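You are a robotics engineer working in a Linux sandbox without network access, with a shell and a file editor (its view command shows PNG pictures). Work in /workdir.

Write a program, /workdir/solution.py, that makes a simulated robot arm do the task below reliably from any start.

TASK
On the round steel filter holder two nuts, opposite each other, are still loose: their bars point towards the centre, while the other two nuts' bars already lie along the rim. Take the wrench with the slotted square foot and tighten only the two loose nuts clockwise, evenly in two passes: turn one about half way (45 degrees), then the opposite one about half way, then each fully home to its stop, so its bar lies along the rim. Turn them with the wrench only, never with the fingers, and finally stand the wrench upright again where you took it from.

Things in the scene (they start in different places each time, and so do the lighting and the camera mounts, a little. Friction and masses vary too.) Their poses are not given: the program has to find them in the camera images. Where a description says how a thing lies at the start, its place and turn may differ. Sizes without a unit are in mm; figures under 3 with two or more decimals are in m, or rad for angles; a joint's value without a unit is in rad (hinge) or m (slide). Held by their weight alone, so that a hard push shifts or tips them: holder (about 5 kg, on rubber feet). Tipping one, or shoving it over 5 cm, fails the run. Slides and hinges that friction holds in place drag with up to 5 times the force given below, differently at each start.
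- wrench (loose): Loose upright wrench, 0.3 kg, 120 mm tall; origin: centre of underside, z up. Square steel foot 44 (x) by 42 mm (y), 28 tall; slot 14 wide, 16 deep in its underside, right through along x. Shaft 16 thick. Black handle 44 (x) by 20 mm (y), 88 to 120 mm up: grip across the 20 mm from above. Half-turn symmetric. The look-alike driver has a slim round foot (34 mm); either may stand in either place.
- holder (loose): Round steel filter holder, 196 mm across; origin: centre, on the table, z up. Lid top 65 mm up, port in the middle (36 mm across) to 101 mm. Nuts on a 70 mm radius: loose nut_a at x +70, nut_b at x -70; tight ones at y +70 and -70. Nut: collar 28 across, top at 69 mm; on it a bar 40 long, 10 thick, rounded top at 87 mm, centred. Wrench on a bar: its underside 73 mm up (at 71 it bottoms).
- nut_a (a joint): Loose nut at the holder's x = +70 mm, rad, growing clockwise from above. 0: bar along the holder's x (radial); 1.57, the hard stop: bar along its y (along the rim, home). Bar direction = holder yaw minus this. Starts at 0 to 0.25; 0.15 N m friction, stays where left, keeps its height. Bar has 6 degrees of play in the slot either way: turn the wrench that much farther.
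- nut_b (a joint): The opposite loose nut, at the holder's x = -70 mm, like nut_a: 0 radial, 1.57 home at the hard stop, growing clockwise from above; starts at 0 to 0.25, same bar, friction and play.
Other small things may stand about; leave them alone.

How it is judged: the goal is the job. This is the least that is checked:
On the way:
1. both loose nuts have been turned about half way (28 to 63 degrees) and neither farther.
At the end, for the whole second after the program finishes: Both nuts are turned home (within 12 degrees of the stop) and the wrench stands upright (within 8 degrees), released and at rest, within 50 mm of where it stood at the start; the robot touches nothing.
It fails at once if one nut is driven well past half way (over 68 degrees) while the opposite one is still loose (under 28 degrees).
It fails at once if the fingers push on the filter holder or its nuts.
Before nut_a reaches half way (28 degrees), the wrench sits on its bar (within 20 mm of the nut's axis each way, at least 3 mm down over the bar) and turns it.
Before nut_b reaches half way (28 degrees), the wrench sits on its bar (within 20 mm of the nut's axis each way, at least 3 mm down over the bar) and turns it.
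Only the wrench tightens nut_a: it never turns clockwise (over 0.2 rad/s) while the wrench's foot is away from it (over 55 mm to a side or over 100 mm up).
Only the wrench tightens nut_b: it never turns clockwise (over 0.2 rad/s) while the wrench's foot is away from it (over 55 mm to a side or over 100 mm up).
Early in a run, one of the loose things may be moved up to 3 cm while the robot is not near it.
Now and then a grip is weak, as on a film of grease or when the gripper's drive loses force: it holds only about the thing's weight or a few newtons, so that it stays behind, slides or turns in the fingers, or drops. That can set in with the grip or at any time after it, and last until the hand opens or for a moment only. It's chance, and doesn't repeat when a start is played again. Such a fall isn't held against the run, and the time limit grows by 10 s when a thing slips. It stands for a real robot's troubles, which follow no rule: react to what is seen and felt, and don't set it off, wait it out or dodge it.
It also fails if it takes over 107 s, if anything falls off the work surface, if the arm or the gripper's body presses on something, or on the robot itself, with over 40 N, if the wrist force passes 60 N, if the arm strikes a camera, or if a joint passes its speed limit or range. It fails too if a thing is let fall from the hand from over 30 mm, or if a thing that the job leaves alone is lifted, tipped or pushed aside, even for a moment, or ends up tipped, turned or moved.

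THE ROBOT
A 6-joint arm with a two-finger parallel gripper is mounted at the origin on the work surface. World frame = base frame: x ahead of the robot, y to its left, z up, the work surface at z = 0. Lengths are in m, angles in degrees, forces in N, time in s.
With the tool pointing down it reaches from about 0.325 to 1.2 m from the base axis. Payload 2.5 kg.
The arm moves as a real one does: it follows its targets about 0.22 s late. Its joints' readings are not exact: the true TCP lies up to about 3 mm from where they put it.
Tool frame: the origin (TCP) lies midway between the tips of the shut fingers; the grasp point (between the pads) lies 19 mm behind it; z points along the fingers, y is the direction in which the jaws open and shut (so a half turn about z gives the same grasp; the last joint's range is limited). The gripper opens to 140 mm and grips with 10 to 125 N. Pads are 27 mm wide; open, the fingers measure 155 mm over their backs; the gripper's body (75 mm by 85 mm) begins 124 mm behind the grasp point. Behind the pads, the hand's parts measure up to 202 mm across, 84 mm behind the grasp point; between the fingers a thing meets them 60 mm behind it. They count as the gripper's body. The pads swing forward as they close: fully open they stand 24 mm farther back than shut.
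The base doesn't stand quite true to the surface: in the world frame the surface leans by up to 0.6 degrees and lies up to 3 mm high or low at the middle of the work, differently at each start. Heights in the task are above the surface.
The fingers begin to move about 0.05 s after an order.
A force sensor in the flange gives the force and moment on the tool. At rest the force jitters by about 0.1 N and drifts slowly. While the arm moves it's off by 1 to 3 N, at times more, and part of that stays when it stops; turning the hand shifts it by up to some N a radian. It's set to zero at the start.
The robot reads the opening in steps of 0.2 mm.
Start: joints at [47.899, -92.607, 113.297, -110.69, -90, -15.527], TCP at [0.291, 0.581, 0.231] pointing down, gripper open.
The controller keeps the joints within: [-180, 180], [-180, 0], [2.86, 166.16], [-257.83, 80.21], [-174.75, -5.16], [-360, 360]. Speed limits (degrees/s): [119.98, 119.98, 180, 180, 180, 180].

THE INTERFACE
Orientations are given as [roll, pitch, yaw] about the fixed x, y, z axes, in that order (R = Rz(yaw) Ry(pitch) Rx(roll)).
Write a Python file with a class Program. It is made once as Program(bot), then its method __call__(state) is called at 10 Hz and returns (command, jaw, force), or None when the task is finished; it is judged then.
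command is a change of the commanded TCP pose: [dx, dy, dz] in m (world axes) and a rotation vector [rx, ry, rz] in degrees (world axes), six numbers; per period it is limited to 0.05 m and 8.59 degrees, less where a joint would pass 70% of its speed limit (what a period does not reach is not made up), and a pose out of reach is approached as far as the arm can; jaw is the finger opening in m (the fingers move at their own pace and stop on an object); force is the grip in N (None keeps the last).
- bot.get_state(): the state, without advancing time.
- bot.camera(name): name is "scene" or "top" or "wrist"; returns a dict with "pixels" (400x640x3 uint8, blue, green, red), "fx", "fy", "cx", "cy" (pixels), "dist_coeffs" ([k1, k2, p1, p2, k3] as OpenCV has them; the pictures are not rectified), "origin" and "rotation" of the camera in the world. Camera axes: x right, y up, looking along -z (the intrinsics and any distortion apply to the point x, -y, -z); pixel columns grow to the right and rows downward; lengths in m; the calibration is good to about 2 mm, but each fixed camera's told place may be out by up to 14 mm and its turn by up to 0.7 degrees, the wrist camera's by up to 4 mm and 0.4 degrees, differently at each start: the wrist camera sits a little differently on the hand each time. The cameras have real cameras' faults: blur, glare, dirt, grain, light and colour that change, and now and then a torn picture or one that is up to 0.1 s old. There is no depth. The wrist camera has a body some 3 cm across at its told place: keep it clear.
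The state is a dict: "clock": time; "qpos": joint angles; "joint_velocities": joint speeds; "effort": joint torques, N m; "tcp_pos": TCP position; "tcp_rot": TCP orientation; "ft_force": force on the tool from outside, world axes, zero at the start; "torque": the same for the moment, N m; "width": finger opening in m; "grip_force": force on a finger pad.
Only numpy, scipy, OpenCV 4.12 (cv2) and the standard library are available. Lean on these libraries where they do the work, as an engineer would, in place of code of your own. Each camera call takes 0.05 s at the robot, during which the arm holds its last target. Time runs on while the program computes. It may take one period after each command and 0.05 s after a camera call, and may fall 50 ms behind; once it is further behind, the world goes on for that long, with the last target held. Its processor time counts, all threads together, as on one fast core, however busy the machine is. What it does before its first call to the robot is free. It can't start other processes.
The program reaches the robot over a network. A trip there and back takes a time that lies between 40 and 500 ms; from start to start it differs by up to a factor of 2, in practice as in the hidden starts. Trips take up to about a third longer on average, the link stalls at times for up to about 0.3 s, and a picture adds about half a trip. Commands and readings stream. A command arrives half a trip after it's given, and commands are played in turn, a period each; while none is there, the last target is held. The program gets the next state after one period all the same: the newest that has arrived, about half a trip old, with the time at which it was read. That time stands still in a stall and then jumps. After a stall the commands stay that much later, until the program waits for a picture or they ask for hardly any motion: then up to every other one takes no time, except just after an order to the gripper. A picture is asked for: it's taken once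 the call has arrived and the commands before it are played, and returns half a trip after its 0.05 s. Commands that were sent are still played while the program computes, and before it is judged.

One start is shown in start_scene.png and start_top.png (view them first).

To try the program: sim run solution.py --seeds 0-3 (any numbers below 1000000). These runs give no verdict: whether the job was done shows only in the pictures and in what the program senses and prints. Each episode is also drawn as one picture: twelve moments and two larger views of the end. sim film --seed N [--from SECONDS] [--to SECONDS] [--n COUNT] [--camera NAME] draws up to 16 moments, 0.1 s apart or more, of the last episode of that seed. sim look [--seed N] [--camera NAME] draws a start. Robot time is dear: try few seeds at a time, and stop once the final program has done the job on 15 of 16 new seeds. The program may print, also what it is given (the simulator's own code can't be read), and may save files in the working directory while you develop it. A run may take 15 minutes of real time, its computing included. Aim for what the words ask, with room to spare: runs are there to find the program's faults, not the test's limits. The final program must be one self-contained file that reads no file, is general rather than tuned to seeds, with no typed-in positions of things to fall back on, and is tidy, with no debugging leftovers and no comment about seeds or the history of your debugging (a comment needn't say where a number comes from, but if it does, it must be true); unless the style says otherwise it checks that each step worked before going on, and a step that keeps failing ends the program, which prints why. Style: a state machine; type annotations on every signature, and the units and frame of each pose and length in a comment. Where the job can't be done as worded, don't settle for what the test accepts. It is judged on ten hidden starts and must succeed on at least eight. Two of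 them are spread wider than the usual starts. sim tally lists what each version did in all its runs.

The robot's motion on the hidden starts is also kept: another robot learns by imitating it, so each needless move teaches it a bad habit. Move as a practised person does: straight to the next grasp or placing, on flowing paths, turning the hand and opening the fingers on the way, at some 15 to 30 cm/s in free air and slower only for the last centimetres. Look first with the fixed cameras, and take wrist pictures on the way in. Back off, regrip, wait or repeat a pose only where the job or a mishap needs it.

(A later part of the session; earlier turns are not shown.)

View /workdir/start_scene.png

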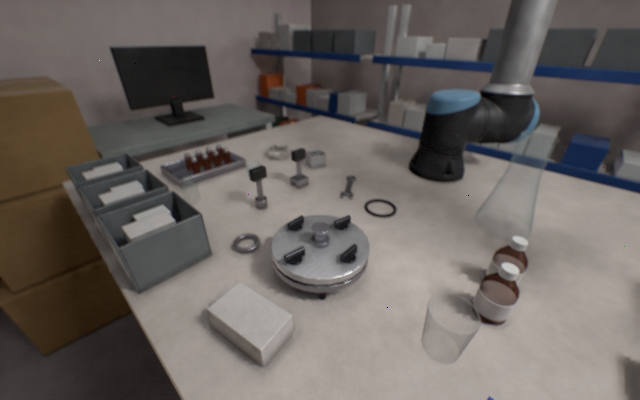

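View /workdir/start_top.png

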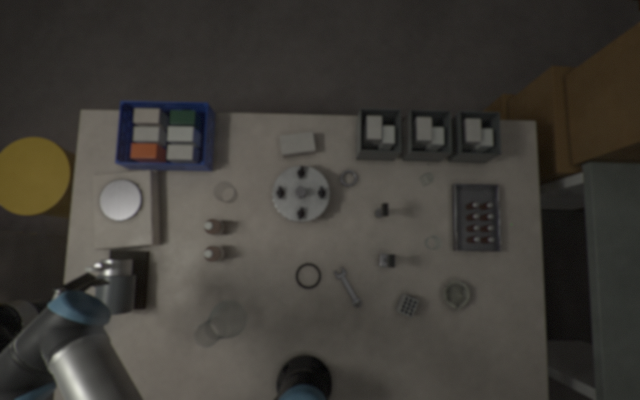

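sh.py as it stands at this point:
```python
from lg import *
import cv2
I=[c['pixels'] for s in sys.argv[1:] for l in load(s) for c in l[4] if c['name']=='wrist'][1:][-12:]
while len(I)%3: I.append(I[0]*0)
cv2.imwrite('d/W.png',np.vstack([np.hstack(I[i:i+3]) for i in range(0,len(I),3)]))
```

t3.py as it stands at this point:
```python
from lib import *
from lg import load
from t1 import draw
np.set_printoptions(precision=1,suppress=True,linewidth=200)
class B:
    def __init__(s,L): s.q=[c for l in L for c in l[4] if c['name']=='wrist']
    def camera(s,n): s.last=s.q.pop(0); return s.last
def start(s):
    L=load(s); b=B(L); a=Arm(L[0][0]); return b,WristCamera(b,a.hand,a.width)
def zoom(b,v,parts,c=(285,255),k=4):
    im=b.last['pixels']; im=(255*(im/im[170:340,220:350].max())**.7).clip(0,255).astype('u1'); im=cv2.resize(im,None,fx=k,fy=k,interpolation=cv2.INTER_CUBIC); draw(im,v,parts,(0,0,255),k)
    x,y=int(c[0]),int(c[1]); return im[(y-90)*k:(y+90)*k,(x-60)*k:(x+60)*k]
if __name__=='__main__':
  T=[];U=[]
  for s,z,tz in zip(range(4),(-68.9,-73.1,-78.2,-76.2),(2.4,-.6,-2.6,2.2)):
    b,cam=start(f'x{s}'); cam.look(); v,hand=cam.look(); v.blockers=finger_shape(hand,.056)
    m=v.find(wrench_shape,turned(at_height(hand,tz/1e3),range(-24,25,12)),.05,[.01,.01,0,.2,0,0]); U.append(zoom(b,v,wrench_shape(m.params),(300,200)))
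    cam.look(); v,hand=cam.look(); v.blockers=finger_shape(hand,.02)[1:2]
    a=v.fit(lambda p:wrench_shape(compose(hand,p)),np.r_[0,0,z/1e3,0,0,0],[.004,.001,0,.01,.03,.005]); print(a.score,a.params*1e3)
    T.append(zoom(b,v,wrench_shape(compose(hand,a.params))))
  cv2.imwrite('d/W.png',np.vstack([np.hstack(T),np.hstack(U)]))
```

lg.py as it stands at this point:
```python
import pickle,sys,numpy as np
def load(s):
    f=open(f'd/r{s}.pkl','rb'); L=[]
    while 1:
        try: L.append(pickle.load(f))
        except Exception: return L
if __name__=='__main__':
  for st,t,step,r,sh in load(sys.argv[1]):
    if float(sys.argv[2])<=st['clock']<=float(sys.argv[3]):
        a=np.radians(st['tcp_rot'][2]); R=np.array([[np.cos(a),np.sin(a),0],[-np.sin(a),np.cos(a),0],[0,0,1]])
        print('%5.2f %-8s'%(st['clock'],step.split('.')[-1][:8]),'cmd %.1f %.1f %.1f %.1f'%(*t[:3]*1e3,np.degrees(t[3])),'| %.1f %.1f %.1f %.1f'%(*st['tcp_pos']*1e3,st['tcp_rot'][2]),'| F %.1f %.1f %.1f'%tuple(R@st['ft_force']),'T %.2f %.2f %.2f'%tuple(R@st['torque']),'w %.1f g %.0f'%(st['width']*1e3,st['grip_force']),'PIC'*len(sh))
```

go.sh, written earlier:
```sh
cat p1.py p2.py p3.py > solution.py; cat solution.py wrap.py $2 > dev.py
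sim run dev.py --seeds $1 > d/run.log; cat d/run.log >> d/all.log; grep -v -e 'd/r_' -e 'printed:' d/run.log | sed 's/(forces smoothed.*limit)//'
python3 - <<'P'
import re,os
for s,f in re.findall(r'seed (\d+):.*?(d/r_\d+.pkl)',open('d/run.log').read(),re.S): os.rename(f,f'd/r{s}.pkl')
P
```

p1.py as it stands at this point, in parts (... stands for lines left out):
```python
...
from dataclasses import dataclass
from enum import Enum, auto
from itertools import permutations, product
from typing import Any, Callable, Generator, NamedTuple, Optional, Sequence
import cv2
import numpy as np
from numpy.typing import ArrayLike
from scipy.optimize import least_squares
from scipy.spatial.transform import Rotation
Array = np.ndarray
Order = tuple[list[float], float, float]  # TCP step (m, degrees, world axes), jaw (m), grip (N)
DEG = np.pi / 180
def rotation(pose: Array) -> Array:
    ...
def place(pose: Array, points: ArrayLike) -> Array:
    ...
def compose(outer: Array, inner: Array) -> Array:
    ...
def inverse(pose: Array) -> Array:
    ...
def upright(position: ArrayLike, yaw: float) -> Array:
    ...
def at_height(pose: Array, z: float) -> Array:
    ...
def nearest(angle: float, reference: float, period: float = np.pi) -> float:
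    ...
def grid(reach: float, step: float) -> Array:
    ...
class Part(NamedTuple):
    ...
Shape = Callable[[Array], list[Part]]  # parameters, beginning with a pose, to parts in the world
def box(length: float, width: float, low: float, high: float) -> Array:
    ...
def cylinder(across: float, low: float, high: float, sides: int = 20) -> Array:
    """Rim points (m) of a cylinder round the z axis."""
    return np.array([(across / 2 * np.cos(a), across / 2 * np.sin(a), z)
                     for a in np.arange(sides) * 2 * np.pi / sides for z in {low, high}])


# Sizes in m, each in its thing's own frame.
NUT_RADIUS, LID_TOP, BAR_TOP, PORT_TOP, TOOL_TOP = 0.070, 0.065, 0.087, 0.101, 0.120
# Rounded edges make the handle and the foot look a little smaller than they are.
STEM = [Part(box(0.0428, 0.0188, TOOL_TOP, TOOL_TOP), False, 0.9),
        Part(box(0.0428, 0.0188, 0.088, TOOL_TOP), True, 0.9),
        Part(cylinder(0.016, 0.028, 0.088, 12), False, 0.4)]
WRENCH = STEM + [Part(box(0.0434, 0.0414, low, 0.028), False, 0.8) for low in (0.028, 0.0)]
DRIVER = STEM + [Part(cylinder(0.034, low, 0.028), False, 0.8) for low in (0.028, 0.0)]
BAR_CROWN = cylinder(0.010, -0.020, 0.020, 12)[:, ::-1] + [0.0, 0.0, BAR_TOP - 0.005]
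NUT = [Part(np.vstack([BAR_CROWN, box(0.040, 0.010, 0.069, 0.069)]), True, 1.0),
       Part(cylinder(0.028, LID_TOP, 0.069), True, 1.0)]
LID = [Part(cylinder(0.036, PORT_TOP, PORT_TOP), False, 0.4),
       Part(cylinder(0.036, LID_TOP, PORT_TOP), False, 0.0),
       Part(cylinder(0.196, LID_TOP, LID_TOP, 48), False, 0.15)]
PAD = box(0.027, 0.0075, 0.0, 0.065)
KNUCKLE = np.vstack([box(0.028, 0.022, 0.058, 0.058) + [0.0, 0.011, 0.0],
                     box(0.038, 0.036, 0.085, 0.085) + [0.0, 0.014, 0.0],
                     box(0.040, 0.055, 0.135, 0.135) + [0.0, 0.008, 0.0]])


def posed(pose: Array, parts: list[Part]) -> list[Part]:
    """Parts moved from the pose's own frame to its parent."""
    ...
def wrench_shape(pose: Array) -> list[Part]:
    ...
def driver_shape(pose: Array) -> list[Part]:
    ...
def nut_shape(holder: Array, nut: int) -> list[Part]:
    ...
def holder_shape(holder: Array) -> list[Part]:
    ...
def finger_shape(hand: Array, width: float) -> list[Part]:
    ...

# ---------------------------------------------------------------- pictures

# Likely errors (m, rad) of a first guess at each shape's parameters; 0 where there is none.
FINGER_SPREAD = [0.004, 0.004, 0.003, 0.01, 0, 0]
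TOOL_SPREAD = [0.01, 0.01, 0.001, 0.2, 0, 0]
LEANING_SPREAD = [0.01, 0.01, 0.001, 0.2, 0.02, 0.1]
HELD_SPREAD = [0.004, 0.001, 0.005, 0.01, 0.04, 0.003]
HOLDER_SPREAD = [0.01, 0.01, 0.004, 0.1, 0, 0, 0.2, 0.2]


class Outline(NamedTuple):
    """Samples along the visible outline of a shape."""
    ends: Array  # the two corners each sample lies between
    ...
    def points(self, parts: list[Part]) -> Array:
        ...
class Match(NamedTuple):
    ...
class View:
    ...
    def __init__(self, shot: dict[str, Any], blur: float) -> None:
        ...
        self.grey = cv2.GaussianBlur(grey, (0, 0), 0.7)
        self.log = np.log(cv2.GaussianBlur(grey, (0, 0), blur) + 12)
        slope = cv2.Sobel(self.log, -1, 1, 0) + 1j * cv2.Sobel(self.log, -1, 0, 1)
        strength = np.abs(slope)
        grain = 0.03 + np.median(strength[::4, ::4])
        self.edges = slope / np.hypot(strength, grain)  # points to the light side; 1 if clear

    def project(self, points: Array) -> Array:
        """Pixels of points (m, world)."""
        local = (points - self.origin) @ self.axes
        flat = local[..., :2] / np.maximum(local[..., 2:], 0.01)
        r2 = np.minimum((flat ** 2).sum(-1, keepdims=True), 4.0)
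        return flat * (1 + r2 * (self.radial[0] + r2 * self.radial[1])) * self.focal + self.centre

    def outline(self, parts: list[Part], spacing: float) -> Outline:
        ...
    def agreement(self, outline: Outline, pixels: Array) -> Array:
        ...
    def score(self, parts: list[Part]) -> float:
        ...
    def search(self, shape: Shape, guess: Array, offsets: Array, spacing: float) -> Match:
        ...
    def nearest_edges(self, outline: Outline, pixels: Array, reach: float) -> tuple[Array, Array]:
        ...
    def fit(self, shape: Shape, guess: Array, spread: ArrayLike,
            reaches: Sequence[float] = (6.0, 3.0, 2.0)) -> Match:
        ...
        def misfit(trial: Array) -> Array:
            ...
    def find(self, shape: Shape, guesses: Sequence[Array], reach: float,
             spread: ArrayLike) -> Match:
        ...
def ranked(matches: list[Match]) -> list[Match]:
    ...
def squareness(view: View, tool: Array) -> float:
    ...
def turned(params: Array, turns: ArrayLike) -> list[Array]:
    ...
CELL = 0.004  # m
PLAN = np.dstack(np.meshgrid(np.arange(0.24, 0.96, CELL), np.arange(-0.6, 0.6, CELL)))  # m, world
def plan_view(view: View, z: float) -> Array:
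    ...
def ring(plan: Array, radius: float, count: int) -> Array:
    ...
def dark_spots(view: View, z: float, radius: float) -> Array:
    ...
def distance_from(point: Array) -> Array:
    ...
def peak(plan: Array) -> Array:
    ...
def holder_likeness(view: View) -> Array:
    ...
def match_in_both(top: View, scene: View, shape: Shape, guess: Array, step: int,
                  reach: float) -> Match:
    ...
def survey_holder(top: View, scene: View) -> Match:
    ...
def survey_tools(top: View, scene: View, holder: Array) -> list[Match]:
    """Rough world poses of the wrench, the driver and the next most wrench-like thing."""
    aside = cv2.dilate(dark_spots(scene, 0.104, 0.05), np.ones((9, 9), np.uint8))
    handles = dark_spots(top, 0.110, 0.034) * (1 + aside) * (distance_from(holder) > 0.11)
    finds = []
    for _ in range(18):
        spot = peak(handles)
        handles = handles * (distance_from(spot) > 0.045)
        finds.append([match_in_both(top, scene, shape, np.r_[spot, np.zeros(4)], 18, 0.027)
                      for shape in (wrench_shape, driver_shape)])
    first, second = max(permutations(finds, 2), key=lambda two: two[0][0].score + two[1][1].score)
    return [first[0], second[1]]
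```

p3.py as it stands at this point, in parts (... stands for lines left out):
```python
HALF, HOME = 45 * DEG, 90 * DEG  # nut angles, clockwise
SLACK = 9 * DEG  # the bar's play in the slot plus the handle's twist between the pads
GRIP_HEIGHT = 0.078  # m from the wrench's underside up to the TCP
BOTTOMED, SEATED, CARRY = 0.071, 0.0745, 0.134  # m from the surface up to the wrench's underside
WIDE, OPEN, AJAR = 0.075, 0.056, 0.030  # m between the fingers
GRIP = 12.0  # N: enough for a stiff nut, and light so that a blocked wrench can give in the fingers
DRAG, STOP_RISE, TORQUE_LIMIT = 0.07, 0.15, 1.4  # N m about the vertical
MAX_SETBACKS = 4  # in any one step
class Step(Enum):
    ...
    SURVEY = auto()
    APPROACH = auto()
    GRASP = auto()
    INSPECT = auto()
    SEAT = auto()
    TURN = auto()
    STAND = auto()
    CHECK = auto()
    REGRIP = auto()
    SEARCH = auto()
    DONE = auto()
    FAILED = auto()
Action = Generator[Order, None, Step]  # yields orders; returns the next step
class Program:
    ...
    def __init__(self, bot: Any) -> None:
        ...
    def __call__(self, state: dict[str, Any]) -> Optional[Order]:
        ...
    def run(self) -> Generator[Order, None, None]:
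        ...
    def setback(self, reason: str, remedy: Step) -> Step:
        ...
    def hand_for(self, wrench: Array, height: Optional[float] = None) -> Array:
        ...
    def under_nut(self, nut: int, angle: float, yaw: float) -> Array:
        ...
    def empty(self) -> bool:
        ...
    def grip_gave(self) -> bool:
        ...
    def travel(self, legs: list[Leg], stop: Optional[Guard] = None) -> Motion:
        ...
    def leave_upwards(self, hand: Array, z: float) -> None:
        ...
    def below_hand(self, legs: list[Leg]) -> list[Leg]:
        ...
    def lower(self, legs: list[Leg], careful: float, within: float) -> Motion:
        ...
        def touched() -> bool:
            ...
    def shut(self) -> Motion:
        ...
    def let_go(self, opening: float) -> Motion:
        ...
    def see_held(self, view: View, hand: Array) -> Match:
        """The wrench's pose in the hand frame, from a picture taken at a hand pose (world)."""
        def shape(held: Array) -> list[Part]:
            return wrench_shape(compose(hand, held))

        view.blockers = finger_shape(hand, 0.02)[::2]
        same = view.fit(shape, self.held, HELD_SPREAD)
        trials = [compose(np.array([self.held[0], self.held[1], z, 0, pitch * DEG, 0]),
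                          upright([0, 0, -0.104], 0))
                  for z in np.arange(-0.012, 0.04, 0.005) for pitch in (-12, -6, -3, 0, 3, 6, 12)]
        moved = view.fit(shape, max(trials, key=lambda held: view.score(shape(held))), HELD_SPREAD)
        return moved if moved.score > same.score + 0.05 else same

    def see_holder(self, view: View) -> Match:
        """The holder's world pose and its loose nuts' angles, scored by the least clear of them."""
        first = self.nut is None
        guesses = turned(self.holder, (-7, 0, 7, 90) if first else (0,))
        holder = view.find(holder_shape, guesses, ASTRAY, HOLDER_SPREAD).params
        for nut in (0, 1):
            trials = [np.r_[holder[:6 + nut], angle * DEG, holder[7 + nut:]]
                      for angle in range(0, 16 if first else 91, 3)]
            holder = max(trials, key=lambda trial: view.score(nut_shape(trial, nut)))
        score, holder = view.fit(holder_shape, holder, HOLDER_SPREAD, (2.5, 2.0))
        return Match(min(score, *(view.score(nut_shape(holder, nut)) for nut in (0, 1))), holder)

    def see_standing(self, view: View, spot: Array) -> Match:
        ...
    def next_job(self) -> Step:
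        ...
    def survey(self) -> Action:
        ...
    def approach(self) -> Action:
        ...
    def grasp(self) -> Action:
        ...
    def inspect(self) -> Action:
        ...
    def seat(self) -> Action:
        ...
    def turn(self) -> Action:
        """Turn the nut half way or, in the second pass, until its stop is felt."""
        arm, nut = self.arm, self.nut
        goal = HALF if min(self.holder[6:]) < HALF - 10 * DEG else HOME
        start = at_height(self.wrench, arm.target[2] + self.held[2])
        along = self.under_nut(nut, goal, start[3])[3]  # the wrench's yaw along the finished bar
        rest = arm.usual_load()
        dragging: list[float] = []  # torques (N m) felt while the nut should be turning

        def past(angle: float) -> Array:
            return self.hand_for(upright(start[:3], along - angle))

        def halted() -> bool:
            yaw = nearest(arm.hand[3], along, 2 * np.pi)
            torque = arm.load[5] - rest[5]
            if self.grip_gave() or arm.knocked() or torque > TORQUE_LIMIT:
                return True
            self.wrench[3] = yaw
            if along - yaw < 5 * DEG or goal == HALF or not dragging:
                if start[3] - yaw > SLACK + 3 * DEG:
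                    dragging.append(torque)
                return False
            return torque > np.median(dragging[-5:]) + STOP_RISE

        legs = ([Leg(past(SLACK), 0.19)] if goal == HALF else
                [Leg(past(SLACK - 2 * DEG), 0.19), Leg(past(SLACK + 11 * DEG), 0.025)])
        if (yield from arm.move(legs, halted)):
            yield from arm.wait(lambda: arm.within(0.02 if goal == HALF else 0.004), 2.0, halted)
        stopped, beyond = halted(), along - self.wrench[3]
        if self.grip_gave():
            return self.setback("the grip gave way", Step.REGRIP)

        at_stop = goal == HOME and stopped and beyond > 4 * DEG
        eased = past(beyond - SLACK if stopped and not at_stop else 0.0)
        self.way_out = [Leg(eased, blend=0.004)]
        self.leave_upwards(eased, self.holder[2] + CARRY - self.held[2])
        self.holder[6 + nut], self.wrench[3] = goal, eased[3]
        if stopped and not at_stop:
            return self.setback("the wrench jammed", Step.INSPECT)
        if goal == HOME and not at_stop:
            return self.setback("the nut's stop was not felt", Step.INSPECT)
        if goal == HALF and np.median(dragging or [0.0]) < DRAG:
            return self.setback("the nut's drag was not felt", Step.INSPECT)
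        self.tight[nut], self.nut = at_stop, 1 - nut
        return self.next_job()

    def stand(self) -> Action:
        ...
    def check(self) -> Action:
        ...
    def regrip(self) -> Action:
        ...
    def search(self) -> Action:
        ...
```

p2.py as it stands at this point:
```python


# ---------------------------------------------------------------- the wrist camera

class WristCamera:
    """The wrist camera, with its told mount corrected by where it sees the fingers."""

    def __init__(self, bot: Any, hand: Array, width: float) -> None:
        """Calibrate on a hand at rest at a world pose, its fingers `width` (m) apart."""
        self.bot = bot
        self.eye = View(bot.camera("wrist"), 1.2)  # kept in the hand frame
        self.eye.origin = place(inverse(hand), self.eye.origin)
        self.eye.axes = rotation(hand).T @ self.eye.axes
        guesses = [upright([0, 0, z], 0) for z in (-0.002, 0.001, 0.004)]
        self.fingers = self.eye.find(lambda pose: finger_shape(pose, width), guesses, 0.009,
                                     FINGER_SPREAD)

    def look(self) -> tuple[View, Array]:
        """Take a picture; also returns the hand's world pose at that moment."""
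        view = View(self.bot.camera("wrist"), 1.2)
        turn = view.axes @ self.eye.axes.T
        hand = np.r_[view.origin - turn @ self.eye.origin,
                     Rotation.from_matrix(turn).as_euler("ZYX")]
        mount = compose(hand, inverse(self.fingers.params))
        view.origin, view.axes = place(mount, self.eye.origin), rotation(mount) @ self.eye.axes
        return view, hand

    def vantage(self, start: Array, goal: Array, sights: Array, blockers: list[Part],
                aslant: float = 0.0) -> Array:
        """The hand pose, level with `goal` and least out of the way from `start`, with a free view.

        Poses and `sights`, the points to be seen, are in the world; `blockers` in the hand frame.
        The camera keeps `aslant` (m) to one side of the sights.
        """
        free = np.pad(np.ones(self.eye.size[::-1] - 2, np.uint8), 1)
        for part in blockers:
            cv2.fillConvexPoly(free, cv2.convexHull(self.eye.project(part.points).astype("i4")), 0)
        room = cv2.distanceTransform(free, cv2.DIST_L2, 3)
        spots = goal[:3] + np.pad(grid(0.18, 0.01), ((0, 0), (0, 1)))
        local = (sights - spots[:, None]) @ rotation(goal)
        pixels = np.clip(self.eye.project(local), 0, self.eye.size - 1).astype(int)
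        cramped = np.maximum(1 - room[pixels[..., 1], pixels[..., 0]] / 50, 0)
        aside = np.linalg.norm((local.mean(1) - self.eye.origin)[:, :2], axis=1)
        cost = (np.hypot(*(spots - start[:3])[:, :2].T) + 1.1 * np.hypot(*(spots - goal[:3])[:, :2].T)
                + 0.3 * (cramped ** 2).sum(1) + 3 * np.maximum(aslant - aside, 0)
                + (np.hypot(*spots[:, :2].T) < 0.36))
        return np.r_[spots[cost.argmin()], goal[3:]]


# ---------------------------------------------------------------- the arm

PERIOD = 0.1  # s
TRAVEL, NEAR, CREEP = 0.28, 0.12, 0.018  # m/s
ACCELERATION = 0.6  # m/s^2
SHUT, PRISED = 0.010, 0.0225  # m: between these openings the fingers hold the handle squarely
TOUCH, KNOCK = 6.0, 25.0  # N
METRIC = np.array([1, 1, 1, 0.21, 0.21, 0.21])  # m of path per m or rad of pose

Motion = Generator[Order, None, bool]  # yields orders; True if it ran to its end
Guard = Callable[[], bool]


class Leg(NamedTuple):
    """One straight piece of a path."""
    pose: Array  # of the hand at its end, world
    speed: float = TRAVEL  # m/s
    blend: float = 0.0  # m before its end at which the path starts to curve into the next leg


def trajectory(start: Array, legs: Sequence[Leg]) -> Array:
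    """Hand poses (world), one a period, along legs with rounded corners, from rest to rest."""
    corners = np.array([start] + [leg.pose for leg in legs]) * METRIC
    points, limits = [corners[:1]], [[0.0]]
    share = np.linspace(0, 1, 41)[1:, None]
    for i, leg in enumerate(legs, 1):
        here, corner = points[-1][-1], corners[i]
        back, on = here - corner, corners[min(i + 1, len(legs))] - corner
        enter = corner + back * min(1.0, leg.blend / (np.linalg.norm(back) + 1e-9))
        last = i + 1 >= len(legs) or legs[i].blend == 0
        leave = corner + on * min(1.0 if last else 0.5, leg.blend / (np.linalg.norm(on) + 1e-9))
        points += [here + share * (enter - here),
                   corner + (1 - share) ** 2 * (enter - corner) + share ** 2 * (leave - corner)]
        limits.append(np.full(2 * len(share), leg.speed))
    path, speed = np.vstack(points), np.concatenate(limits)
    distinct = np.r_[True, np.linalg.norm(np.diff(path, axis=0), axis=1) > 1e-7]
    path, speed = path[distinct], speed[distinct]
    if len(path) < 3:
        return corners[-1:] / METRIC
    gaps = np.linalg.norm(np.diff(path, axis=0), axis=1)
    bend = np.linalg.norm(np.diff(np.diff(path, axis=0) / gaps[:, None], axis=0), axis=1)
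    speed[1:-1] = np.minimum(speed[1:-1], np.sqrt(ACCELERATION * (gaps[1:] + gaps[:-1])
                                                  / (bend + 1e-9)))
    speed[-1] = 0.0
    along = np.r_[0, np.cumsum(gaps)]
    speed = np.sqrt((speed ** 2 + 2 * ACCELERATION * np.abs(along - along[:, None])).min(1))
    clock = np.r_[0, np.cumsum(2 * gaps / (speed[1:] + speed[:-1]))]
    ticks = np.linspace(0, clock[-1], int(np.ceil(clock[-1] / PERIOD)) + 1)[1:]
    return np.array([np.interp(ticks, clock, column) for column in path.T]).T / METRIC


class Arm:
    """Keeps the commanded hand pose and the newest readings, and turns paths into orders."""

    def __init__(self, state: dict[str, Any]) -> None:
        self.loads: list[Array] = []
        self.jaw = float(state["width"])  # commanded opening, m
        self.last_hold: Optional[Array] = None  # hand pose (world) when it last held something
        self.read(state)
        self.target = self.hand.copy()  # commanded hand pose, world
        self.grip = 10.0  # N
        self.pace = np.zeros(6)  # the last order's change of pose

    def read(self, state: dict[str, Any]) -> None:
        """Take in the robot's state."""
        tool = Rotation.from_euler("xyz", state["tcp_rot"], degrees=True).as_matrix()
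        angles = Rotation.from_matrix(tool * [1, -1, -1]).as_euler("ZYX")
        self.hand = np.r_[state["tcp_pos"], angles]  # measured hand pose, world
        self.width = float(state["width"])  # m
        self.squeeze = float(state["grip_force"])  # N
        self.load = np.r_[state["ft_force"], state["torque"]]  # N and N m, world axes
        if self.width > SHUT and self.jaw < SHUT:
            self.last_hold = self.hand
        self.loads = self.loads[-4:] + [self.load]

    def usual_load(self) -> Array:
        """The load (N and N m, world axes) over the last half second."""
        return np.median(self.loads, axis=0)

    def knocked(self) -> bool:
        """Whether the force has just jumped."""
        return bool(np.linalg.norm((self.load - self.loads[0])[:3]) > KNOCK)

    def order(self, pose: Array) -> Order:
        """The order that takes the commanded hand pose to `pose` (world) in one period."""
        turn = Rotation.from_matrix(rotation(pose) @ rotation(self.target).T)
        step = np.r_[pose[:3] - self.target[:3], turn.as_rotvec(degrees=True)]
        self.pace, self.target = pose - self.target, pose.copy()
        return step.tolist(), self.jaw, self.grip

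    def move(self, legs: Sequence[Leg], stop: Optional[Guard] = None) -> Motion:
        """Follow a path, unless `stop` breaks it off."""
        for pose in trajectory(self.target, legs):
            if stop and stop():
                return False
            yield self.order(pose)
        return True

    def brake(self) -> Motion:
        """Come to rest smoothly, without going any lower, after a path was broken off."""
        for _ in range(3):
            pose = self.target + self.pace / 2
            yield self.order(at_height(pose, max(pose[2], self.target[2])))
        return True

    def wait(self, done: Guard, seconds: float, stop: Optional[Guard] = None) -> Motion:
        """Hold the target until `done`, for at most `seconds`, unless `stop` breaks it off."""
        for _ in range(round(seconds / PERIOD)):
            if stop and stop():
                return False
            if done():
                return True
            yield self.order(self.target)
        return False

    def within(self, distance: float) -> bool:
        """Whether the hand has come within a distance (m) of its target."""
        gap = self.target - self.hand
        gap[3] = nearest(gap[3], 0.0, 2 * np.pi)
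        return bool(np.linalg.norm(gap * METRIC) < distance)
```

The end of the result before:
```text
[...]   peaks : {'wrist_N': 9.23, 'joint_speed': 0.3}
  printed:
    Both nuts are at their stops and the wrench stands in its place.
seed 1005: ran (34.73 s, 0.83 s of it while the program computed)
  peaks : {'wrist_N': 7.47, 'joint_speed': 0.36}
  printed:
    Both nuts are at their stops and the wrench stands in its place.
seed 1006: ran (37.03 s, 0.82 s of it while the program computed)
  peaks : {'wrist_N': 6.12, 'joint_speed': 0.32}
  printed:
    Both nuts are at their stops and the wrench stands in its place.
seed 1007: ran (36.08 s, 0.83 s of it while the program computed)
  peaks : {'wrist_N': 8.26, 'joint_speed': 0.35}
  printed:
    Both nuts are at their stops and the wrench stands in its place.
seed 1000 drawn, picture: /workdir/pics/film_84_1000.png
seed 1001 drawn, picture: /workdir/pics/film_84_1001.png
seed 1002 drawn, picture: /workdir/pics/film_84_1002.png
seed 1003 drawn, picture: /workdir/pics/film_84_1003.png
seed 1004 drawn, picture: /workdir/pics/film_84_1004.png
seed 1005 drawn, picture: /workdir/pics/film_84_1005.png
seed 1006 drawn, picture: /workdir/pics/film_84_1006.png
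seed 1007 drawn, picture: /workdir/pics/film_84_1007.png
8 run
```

```bash
cd /workdir; sim film --seed 1000 --from 6.5 --to 17 --n 12 --camera wrist | tee d/o; cp $(grep -o '/workdir.*png' d/o) d/F.png; sed -i '/^from dataclasses/d' p1.py; bash go.sh 1000 trace.py; python3 sh.py 1000
```

View /workdir/d/F.png

```text
picture: /workdir/pics/part_0_1000.png
seed 1000: ran (40.57 s, 0.88 s of it while the program computed)
  peaks : {'wrist_N': 34.31, 'joint_speed': 0.32}
      W 0.76 [ 0.6021 -0.2572  0.0019  0.4027]
      square 0.39
      H 0.82 [ 0.6208  0.135  -0.004 ] [170.2   9.7  13.2]
      H 0.83 [ 0.6211  0.1346 -0.0035] [170.    9.5  13.1]
      held 0.49 [-0.0091 -0.0011 -0.0858] [-0.1  6.2  0. ] exp -0.0834
    The wrench has slipped in the fingers.
      turn t=18.3 ang 48.6 T 0.55 w 19.7 g 18
      turn t=22.8 ang 49.1 T 0.68 w 19.7 g 19
      turn t=27.7 ang 99.1 T 0.81 w 19.7 g 22
      turn t=33.0 ang 99.5 T 0.93 w 19.7 g 25
      W 0.80 [ 0.6009 -0.2571 -0.0011 -2.747 ]
    Both nuts are at their stops and the wrench stands in its place.
seed 1000 drawn, picture: /workdir/pics/film_85_1000.png
1 run
```

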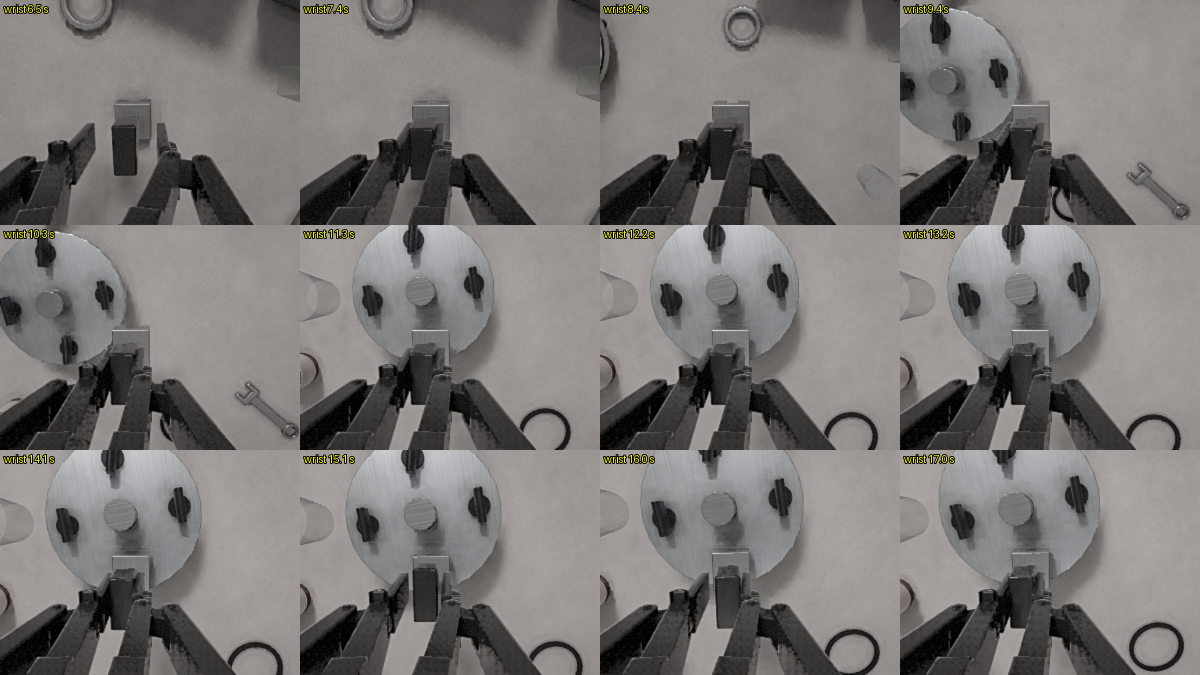

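```bash
cd /workdir; export OMP_NUM_THREADS=1 OPENBLAS_NUM_THREADS=1; cat p1.py p2.py p3.py > lib.py; cp d/r1000.pkl d/rz1000.pkl; cat > t7.py <<'E'
from t3 import *
b,cam=start('z1000'); cam.look(); T=[]
for k in range(2):
    v,hand=cam.look(); p=Program.__new__(Program); p.held=np.r_[0,0,-.0834,0,0,0]
    m=p.see_held(v,hand); f=lambda q:wrench_shape(compose(hand,q)); a=v.fit(f,p.held,HELD_SPREAD); c=v.fit(f,p.held,[.004,.001,.005,.01,0,.003])
    for x in (m,a,c): print('%.2f'%x.score,x.params[:3]*1e3,x.params[4]/DEG)
    T+=[zoom(b,v,f(m.params)),zoom(b,v,f(c.params))]
cv2.imwrite('d/W.png',np.hstack(T))
E
python3 t7.py; python3 lg.py 1000 6.9 10.2 | cut -d'|' -f1,3
```

View /workdir/d/W.png

```text
0.47 [ -8.5  -1.  -82.5] 6.252820099779146
0.40 [ -3.7  -1.1 -82.6] 1.598253136793869
0.52 [ -2.9  -1.1 -82.3] 0.0
0.49 [ -9.1  -1.1 -85.8] 6.191872459632148
0.39 [ -4.1  -1.1 -82.6] 2.248472372193275
0.54 [ -2.8  -1.1 -81.6] 0.0
 6.97 INSPECT  cmd 602.1 -257.2 82.8 23.1 | F -2.8 -1.4 5.5 T 0.52 0.25 0.05 w 19.7 g 13 
 7.07 INSPECT  cmd 602.1 -257.2 91.4 23.1 | F -2.8 -0.9 6.5 T 0.59 0.30 0.04 w 19.7 g 13 
 7.17 INSPECT  cmd 602.1 -257.2 105.7 23.1 | F -3.4 -1.0 7.0 T 0.60 0.32 0.03 w 19.7 g 13 
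 7.27 INSPECT  cmd 602.1 -257.2 125.7 23.1 | F -2.5 -2.8 -3.2 T 0.04 -0.05 0.05 w 19.7 g 12 
 7.37 INSPECT  cmd 602.1 -257.2 151.3 23.1 | F -2.1 -3.0 -2.6 T 0.02 -0.02 0.06 w 19.7 g 12 
 7.47 INSPECT  cmd 602.1 -257.2 176.8 23.1 | F -1.9 -3.6 -4.8 T 0.02 -0.06 0.05 w 19.7 g 12 
 7.57 INSPECT  cmd 601.9 -256.2 196.6 22.9 | F -2.0 -3.1 -4.9 T 0.02 -0.04 0.05 w 19.7 g 12 
 7.67 INSPECT  cmd 600.5 -248.7 208.5 21.9 | F -1.8 -2.5 -4.8 T 0.03 -0.04 0.07 w 19.7 g 12 
 7.77 INSPECT  cmd 597.5 -233.7 212.0 19.7 | F 0.1 -2.1 -4.9 T 0.03 -0.04 0.06 w 19.7 g 12 
 7.87 INSPECT  cmd 593.6 -213.3 212.0 16.8 | F -1.0 -2.3 -1.9 T -0.05 -0.03 0.04 w 19.7 g 12 
 7.97 INSPECT  cmd 588.9 -189.6 212.0 13.5 | F -3.4 -3.5 -2.1 T -0.15 0.00 0.05 w 19.7 g 12 
 8.07 INSPECT  cmd 584.2 -165.7 212.0 10.1 | F -2.8 -5.5 -0.2 T -0.18 0.01 0.05 w 19.7 g 12 
 8.17 INSPECT  cmd 579.6 -141.8 212.0 6.7 | F -3.5 -3.7 -2.8 T -0.16 -0.02 0.07 w 19.7 g 12 
 8.27 INSPECT  cmd 574.9 -117.9 212.0 3.3 | F -2.7 -3.5 -3.0 T -0.10 -0.03 0.07 w 19.7 g 12 
 8.37 INSPECT  cmd 570.2 -94.0 212.0 -0.1 | F -1.4 -5.2 -3.8 T -0.04 -0.04 0.08 w 19.7 g 12 
 8.47 INSPECT  cmd 565.5 -70.1 212.0 -3.5 | F -0.9 -4.3 -3.4 T 0.01 -0.03 0.09 w 19.7 g 12 
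 8.57 INSPECT  cmd 560.9 -46.2 212.0 -6.9 | F -1.1 -6.2 -2.5 T 0.02 -0.04 0.09 w 19.7 g 12 
 8.66 INSPECT  cmd 556.2 -22.3 212.0 -10.3 | F -2.6 -2.9 -3.1 T 0.03 -0.04 0.11 w 19.7 g 12 
 8.77 INSPECT  cmd 551.8 -0.0 212.0 -13.5 | F -2.7 -4.9 -4.1 T 0.04 -0.03 0.11 w 19.7 g 12 
 8.87 INSPECT  cmd 548.4 17.4 212.0 -16.0 | F -3.2 -5.1 -3.3 T 0.05 -0.04 0.12 w 19.7 g 12 
 8.97 INSPECT  cmd 546.0 29.7 212.0 -17.7 | F -1.6 -6.6 -3.0 T 0.07 -0.06 0.14 w 19.7 g 12 
 9.07 INSPECT  cmd 544.8 35.9 212.0 -18.6 | F -2.1 -5.8 -3.6 T 0.12 -0.05 0.14 w 19.7 g 12 
 9.18 INSPECT  cmd 544.0 40.0 212.0 -19.2 | F -1.5 -4.5 -2.7 T 0.19 0.00 0.14 w 19.7 g 12 
 9.27 SEAT     cmd 544.2 42.9 212.1 -19.2 | F -2.4 -5.3 -3.6 T 0.21 0.03 0.14 w 19.7 g 12 PICPIC
10.13 SEAT     cmd 544.9 51.3 212.5 -19.2 | F -1.6 -6.3 -3.1 T 0.08 -0.06 0.17 w 19.7 g 12
```

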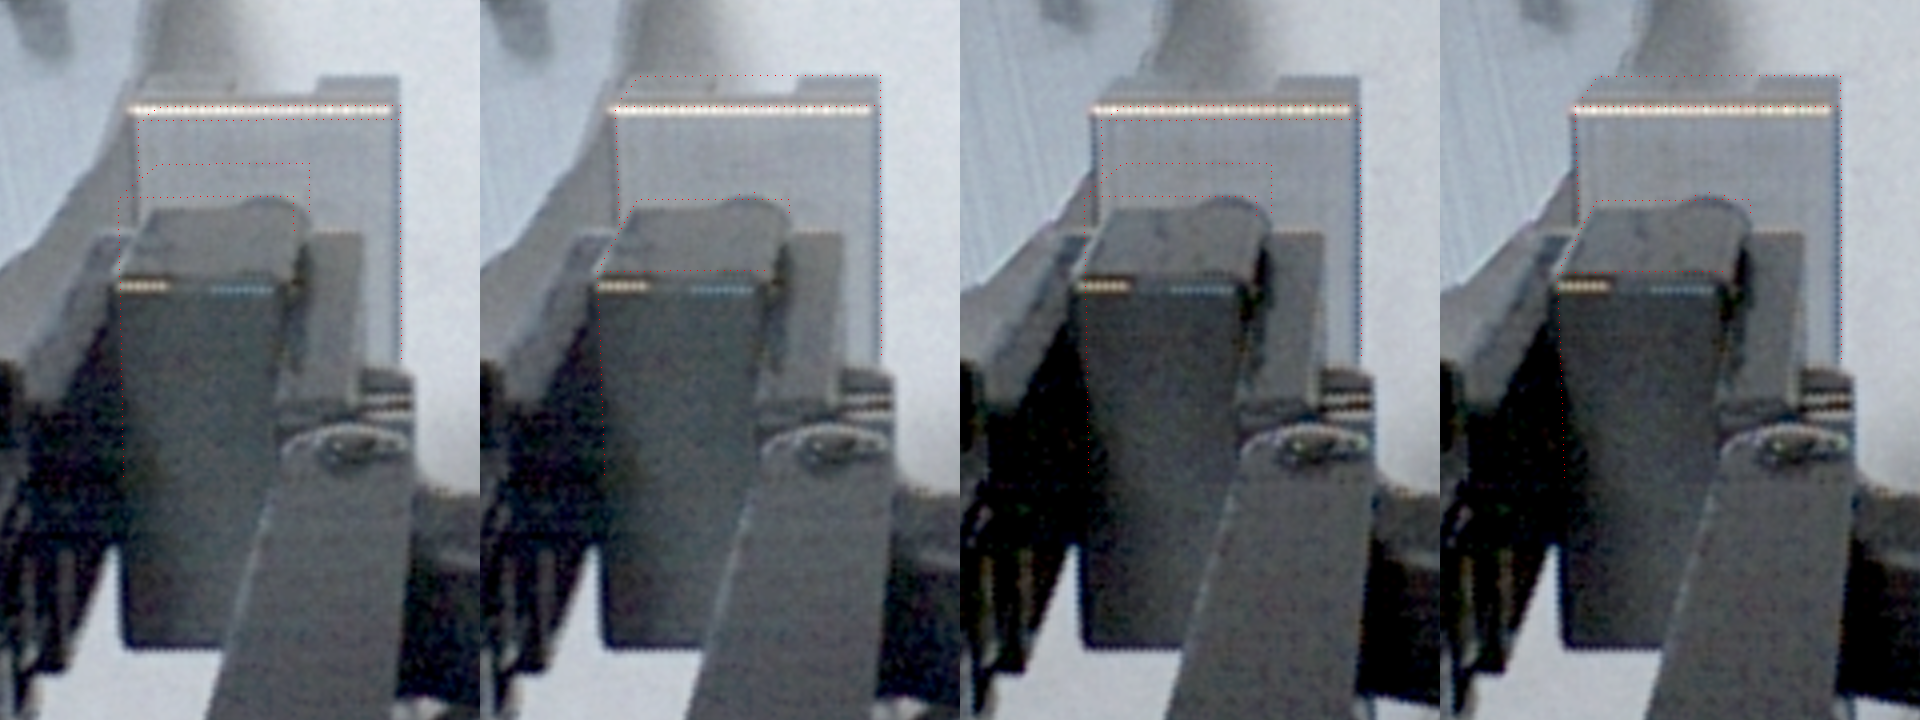

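```bash
cd /workdir; export OMP_NUM_THREADS=1 OPENBLAS_NUM_THREADS=1; python3 - <<'E'
def rep(s,a,b):
    assert s.count(a)==1,a
    return s.replace(a,b)
s=open('p1.py').read()
s=rep(s,"box(0.038, 0.036, 0.085, 0.085) + [0.0, 0.014, 0.0]","box(0.038, 0.032, 0.085, 0.085) + [0.0, 0.016, 0.0]")
s=rep(s,"box(0.040, 0.055, 0.135, 0.135) + [0.0, 0.008, 0.0]","box(0.040, 0.036, 0.135, 0.135) + [0.0, 0.018, 0.0]")
s=rep(s,"HELD_SPREAD = [0.004, 0.001, 0.005, 0.01, 0.04, 0.003]","HELD_SPREAD = [0.004, 0.001, 0.005, 0.01, 0, 0.003]\nSLIPPED_SPREAD = [0.004, 0.001, 0.005, 0.01, 0.02, 0.003]")
open('p1.py','w').write(s)
s=open('p3.py').read()
s=rep(s,"        moved = view.fit(shape, max(trials, key=lambda held: view.score(shape(held))), HELD_SPREAD)\n","        best = max(trials, key=lambda held: view.score(shape(held)))\n        moved = view.fit(shape, best, SLIPPED_SPREAD, (3.0, 2.0))\n")
s=rep(s,"np.median(dragging or [0.0])","np.median(dragging[:4] or [0.0])")
open('p3.py','w').write(s)
E
cat p1.py p2.py p3.py > lib.py; python3 t5.py | head -6; cat > t8.py <<'E'
from t3 import *
for s in list(range(18))+[20,21,23,24,25,26,27,28,'z1000','x0','x1','x2','x3']:
    b,cam=start(s); b.q=[c for c in b.q if .015<c['st']['width']<.03][:4]; o=[]
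    while b.q:
        p=Program.__new__(Program); p.held=np.r_[0,0,{'z1000':-.083,'x0':-.067,'x1':-.072}.get(s,-.0765),0,0,0]; m=p.see_held(*cam.look()); o.append('%.2f %s'%(m.score,np.r_[m.params[:3]*1e3,m.params[4]/DEG]))
    print(s,*o)
E
python3 t8.py
```

```text
0.92 [-3.5 -1.3  1.8] | 0.92 [-2.9  2.3  0.8] | 0.93 [-4.1 -1.3 -0.6] | 0.92 [-1.2 -0.4  2.3] | 0.91 [-0.4 -0.5 -2.7]
0.91 [ 1.8 -1.5 -1.3] | 0.92 [-1.6 -1.6  3.3] | 0.92 [-1.7  0.6  1.5] | 0.89 [-2.3  0.6  0.9] | 0.91 [-1.  -2.3  1.2]
0.93 [-3.4  2.3 -1.6] | 0.92 [-4.5 -2.1 -1.4] | 0.92 [-0.1  0.1  3.1] | 0.93 [-1.2 -2.7  1.8] | 0.92 [-2.9 -1.1  1.1]
0.91 [-1.   3.4  3.3] | 0.89 [-3.6  0.   2.3] | 0.91 [ 1.1 -0.   2.8] | 0.91 [-3.5 -1.   2.6] | 0.93 [-1.9  1.7  0.3]
0.90 [-1.3 -0.3  2.5] | 0.92 [-0.  -0.8  1.4] | 0.93 [-2.5 -1.1 -1.1] | 0.92 [-2.5 -1.   3.6] | 0.92 [ 1.9  2.8 -0.9]
0.92 [-2.8  2.4  1. ] | 0.92 [-4.3  0.6  1.2] | 0.92 [-0.9 -3.2 -1.2] | 0.90 [ 0.8  1.2 -1.1] | 0.89 [-3.5 -0.7  2.2]
0 0.58 [ -1.8  -0.5 -81.5   0. ] 0.55 [ -1.   -0.5 -80.6   0. ]
1 0.46 [ -2.5  -1.6 -69.3   2.2] 0.50 [ -3.   -1.6 -72.5   2. ]
2 0.53 [  0.8   0.1 -78.7   0. ] 0.56 [  0.6   0.3 -79.2   0. ]
3 0.54 [ -2.    0.4 -82.    0. ] 0.54 [ -2.1   0.8 -82.1   0. ]
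4 0.46 [ -1.1  -0.9 -73.7   0. ] 0.48 [ -1.   -0.8 -73.6   0. ]
5 0.51 [ -1.4  -0.7 -80.1   0. ] 0.50 [ -1.6  -0.8 -80.6   0. ]
6 0.46 [ -0.3  -0.5 -75.9   0. ] 0.45 [ -0.2  -0.4 -75.4   0. ]
7 0.59 [ -1.7   0.5 -80.6   0. ] 0.60 [ -1.8   0.5 -80.6   0. ]
8 0.47 [ -0.9   0.1 -77.6   0. ] 0.45 [ -0.9   0.2 -77.5   0. ]
9 0.45 [ -1.8  -0.2 -77.1   0. ] 0.42 [ -1.   -0.2 -75.6   0. ]
10 0.59 [ -2.3   0.6 -82.2   0. ] 0.58 [ -2.2   0.5 -81.8   0. ]
11 0.62 [ -0.3   0.  -82.    0. ] 0.60 [ -0.3  -0.  -81.8   0. ]
12 0.56 [ -1.9  -0.2 -74.5   0. ] 0.57 [ -1.7  -0.3 -74.1   0. ]
13 0.56 [  0.8   0.3 -77.4   0. ] 0.58 [  0.8   0.4 -77.3   0. ]
14 0.58 [ -1.5  -0.3 -77.1   0. ] 0.59 [ -1.7  -0.4 -77.5   0. ]
15 0.60 [ -0.9  -1.5 -73.3   0. ] 0.58 [ -0.8  -1.5 -73.3   0. ]
16 0.55 [ -2.2   0.8 -80.9   0. ] 0.53 [ -1.7   0.8 -77.5   0. ] 0.54 [ -5.9   0.7 -72.5   2.9] 0.56 [ -5.9   0.9 -72.9   2.8]
17 0.55 [ -2.5  -0.4 -80.2   0. ] 0.53 [ -2.4  -0.4 -79.8   0. ]
20 0.55 [ -0.7   0.8 -76.9   0. ] 0.54 [ -0.7   0.8 -76.9   0. ] 0.51 [ -4.3  -0.5 -74.6   2.3] 0.54 [ -4.6  -0.6 -74.5   2.4]
21 0.51 [  0.1   1.7 -82.6   0. ] 0.52 [  0.4   1.7 -81.4   0. ]
23 0.60 [ -1.6  -0.2 -76.    0. ] 0.59 [ -1.6  -0.3 -75.7   0. ] 0.61 [  0.8   0.  -77.8   0. ] 0.60 [  0.5  -0.  -78.4   0. ]
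24 0.57 [ -0.9  -0.9 -78.8   0. ] 0.58 [ -1.4  -0.1 -80.6   0. ] 0.58 [ -1.4  -0.1 -80.6   0. ] 0.55 [ -1.4  -0.4 -80.7   0. ]
25 0.58 [ -2.4  -0.2 -79.9   0. ] 0.59 [ -2.3  -0.2 -79.8   0. ] 0.50 [  6.1  -0.2 -92.7  -3.1]
26 0.54 [  1.5  -0.6 -76.3   0.7] 0.48 [  2.   -0.6 -73.2   0. ]
27 0.57 [ -2.3  -0.9 -79.3   0. ] 0.55 [ -2.2  -1.  -78.6   0. ]
28 0.57 [ -0.6  -0.2 -90.4   0.1] 0.59 [ -0.5  -0.2 -90.5   0. ]
z1000 0.48 [ -9.4  -1.1 -87.6   6.2] 0.46 [ -9.8  -1.1 -89.3   6.2]
x0 0.60 [  0.5  -0.  -77.3   0.3] 0.60 [  0.5  -0.1 -77.5   0.3] 0.57 [  0.8   0.1 -78.2  -0.7] 0.57 [  1.8   0.2 -69.3   0. ]
x1 0.49 [ -0.8  -0.2 -77.4   0. ] 0.54 [ -0.3  -0.3 -76.6   0. ] 0.48 [ -0.8  -0.2 -77.5   0. ] 0.46 [ -0.8   0.1 -77.2   0. ]
x2 0.51 [ -0.8  -0.5 -79.7   0. ] 0.54 [ -0.8  -0.4 -79.7   0. ] 0.48 [ -0.3  -0.3 -78.4   0. ] 0.49 [ -0.7  -0.5 -79.6   0. ]
x3 0.51 [  0.2   0.6 -79.2   0. ] 0.55 [  0.    1.  -79.7   0. ] 0.53 [  0.3   0.6 -79.    0. ] 0.55 [  0.1   0.6 -79.5   0. ]
Traceback (most recent call last):
  File "/workdir/t5.py", line 26, in <module>
    top,sc=View(o['top'],.8),View(o['scene'],.8); h=survey_holder(top,sc); w,d=survey_tools(top,sc,h.params)
                                                                           ^^^
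ValueError: too many values to unpack (expected 2)
```

```bash
cd /workdir; export OMP_NUM_THREADS=1 OPENBLAS_NUM_THREADS=1; python3 - <<'E'
def rep(s,a,b):
    assert s.count(a)==1,a
    return s.replace(a,b)
s=open('p1.py').read()
s=rep(s,"    def project(self",'''    def move(self, pose: Array) -> None:
        """Carry the camera from a pose's own frame into its parent frame."""
        self.origin, self.axes = place(pose, self.origin), rotation(pose) @ self.axes

    def project(self''')
s=rep(s,"\nSLIPPED_SPREAD = [0.004, 0.001, 0.005, 0.01, 0.02, 0.003]","")
open('p1.py','w').write(s)
s=open('p2.py').read()
s=rep(s,'''        self.eye.origin = place(inverse(hand), self.eye.origin)
        self.eye.axes = rotation(hand).T @ self.eye.axes
''','''        self.eye.move(inverse(hand))
''')
s=rep(s,'''        mount = compose(hand, inverse(self.fingers.params))
        view.origin, view.axes = place(mount, self.eye.origin), rotation(mount) @ self.eye.axes
''','''        view.move(compose(hand, inverse(compose(hand, self.fingers.params))))
''')
open('p2.py','w').write(s)
s=open('p3.py').read()
a=s.index("        def shape(held"); b=s.index("    def see_holder")
s=s[:a]+'''        def best(guesses: list[Array]) -> Match:
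            along = np.c_[np.arange(-0.004, 0.0041, 0.0005), np.zeros(17)]  # m, hand frame
            rough = ranked([view.search(wrench_shape, guess, along, 3.0) for guess in guesses])[0]
            return Match(rough.score, view.fit(wrench_shape, rough.params, HELD_SPREAD, [2.5])[1])

        view.move(inverse(hand))
        view.blockers = finger_shape(np.zeros(6), 0.02)[::2]  # the finger on the camera's side
        same = best([at_height(self.held, self.held[2] + z) for z in np.linspace(-0.006, 0.006, 7)])
        moved = best([compose(np.array([0, self.held[1], z, 0, pitch * DEG, 0]),
                              upright([0, 0, -HANDLE_MIDDLE], 0))
                      for z in np.arange(-0.012, 0.036, 0.003) for pitch in (-12, -6, 0, 6, 12)])
        return moved if moved.score > same.score + 0.05 else same

'''+s[b:]
open('p3.py','w').write(s)
s=open('p1.py').read()
s=rep(s,"# Rounded edges","HANDLE_MIDDLE = 0.104\n# Rounded edges"); s=rep(s,"dark_spots(scene, 0.104,","dark_spots(scene, HANDLE_MIDDLE,")
open('p1.py','w').write(s)
E
cat p1.py p2.py p3.py > lib.py;  sed -i 's/^        return moved if moved.score/        print("(%.2f)"%(moved.score-same.score),end=" ")\n&/' lib.py; python3 t8.py
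```

```text
(0.02) (0.04) 0 0.54 [ -2.1  -0.4 -82.    0. ] 0.53 [ -2.2  -0.  -82.    0. ]
(0.03) (0.00) 1 0.45 [ -1.9  -1.  -81.2   0. ] 0.48 [ -3.3  -0.8 -80.4   0. ]
(-0.00) (-0.00) 2 0.54 [  0.8   0.1 -78.6   0. ] 0.55 [  0.7   0.2 -79.1   0. ]
(-0.01) (-0.01) 3 0.54 [ -2.7   0.6 -83.8   0. ] 0.53 [ -2.1   0.7 -82.1   0. ]
(-0.01) (-0.01) 4 0.53 [ -3.1  -0.7 -77.6   0. ] 0.51 [ -4.4   0.6 -80.3   0. ]
(0.00) (0.00) 5 0.53 [ -1.4  -0.6 -79.9   0. ] 0.51 [ -1.9  -0.7 -81.3   0. ]
(0.02) (0.02) 6 0.57 [ -3.9  -0.4 -82.4   0. ] 0.56 [ -3.9  -0.5 -82.4   0. ]
(-0.00) (-0.00) 7 0.59 [ -1.6   0.3 -80.3   0. ] 0.60 [ -1.6   0.3 -80.3   0. ]
(-0.01) (0.00) 8 0.56 [ -2.8   0.5 -81.2   0. ] 0.52 [ -2.7   0.5 -80.9   0. ]
(0.01) (0.01) 9 0.51 [ -3.5  -0.2 -80.1   0. ] 0.51 [ -3.7  -0.2 -80.6   0. ]
(0.01) (-0.00) 10 0.61 [ -3.3   0.3 -83.7   0. ] 0.61 [ -3.3   0.4 -83.7   0. ]
(-0.00) (-0.01) 11 0.62 [ -0.2   0.1 -81.6   0. ] 0.63 [ -0.1   0.  -81.5   0. ]
(-0.01) (-0.00) 12 0.58 [ -2.   -0.3 -74.6   0. ] 0.59 [ -1.9  -0.3 -74.4   0. ]
(0.01) (-0.00) 13 0.57 [  0.2   0.2 -78.6   0. ] 0.58 [  0.7   0.4 -77.6   0. ]
(-0.00) (-0.00) 14 0.59 [ -1.6  -0.3 -77.3   0. ] 0.61 [ -1.7  -0.4 -77.5   0. ]
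(-0.01) (0.02) 15 0.55 [ -2.6  -0.1 -82.9   0. ] 0.53 [ -2.3  -0.4 -81.3   0. ]
(-0.01) (-0.00) (-0.02) (-0.03) 16 0.56 [ -2.2   0.9 -81.1   0. ] 0.55 [ -3.5   0.9 -87.1   0. ] 0.49 [ -5.9   0.8 -86.5   0. ] 0.51 [ -5.3   0.9 -83.6   0. ]
(-0.01) (-0.01) 17 0.55 [ -2.4  -0.2 -80.1   0. ] 0.55 [ -2.4  -0.4 -80.4   0. ]
(-0.02) (-0.04) (-0.02) (-0.02) 20 0.60 [ -1.9   0.2 -83.9   0. ] 0.62 [ -1.8  -0.1 -83.2   0. ] 0.63 [ -3.    0.1 -83.1   0. ] 0.63 [ -3.   -0.5 -82.5   0. ]
(0.01) (0.01) 21 0.54 [  1.2   0.4 -76.1   0. ] 0.54 [  1.    0.4 -76.3   0. ]
(-0.01) (-0.00) (-0.00) (-0.01) 23 0.63 [ -2.5  -0.1 -80.3   0. ] 0.62 [ -1.5  -0.2 -75.7   0. ] 0.61 [  0.8  -0.  -77.8   0. ] 0.60 [  0.5  -0.  -78.4   0. ]
(0.01) (-0.01) (0.00) (0.02) 24 0.56 [ -1.3  -0.6 -80.    0. ] 0.59 [ -1.6  -0.  -81.    0. ] 0.59 [ -1.5  -0.1 -80.8   0. ] 0.53 [ -1.5  -0.4 -80.8   0. ]
(0.00) (0.02) (0.21) 25 0.62 [ -2.3  -0.2 -79.8   0. ] 0.60 [ -2.3  -0.2 -79.6   0. ] 0.61 [ -4.2  -0.1 -94.2   0. ]
(-0.02) (0.01) 26 0.55 [  1.1  -0.6 -79.5   0. ] 0.52 [  2.4  -0.7 -77.1   0. ]
(0.01) (-0.00) 27 0.53 [ -2.7  -0.6 -82.    0. ] 0.53 [ -3.2  -0.9 -75.7   0. ]
(0.08) (0.10) 28 0.55 [ -0.6  -0.2 -90.9   0. ] 0.58 [ -0.5  -0.2 -90.7   0. ]
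(-0.00) (0.00) z1000 0.49 [ -2.9  -1.1 -82.6   0. ] 0.44 [ -2.3  -1.2 -79.5   0. ]
(0.05) (0.05) (0.05) (0.03) x0 0.54 [  2.2  -0.1 -72.3   0. ] 0.60 [  0.8  -0.1 -78.6   0. ] 0.59 [  1.    0.1 -78.    0. ] 0.58 [  2.2   0.1 -72.3   0. ]
(-0.00) (-0.01) (0.00) (0.01) x1 0.53 [ -0.5  -0.3 -77.    0. ] 0.56 [ -0.2  -0.3 -76.4   0. ] 0.54 [ -0.1  -0.3 -76.2   0. ] 0.49 [  0.7  -0.2 -74.5   0. ]
(0.02) (0.00) (-0.01) (0.01) x2 0.50 [ -0.8  -0.5 -79.8   0. ] 0.52 [ -1.2  -0.4 -82.3   0. ] 0.48 [ -0.3  -0.2 -78.6   0. ] 0.48 [ -0.7  -0.5 -79.5   0. ]
(-0.01) (-0.02) (0.00) (-0.02) x3 0.54 [ -0.1   0.5 -79.9   0. ] 0.55 [ -0.    0.8 -79.9   0. ] 0.52 [ -0.2   0.4 -80.2   0. ] 0.56 [ -0.1   0.4 -79.9   0. ]
```

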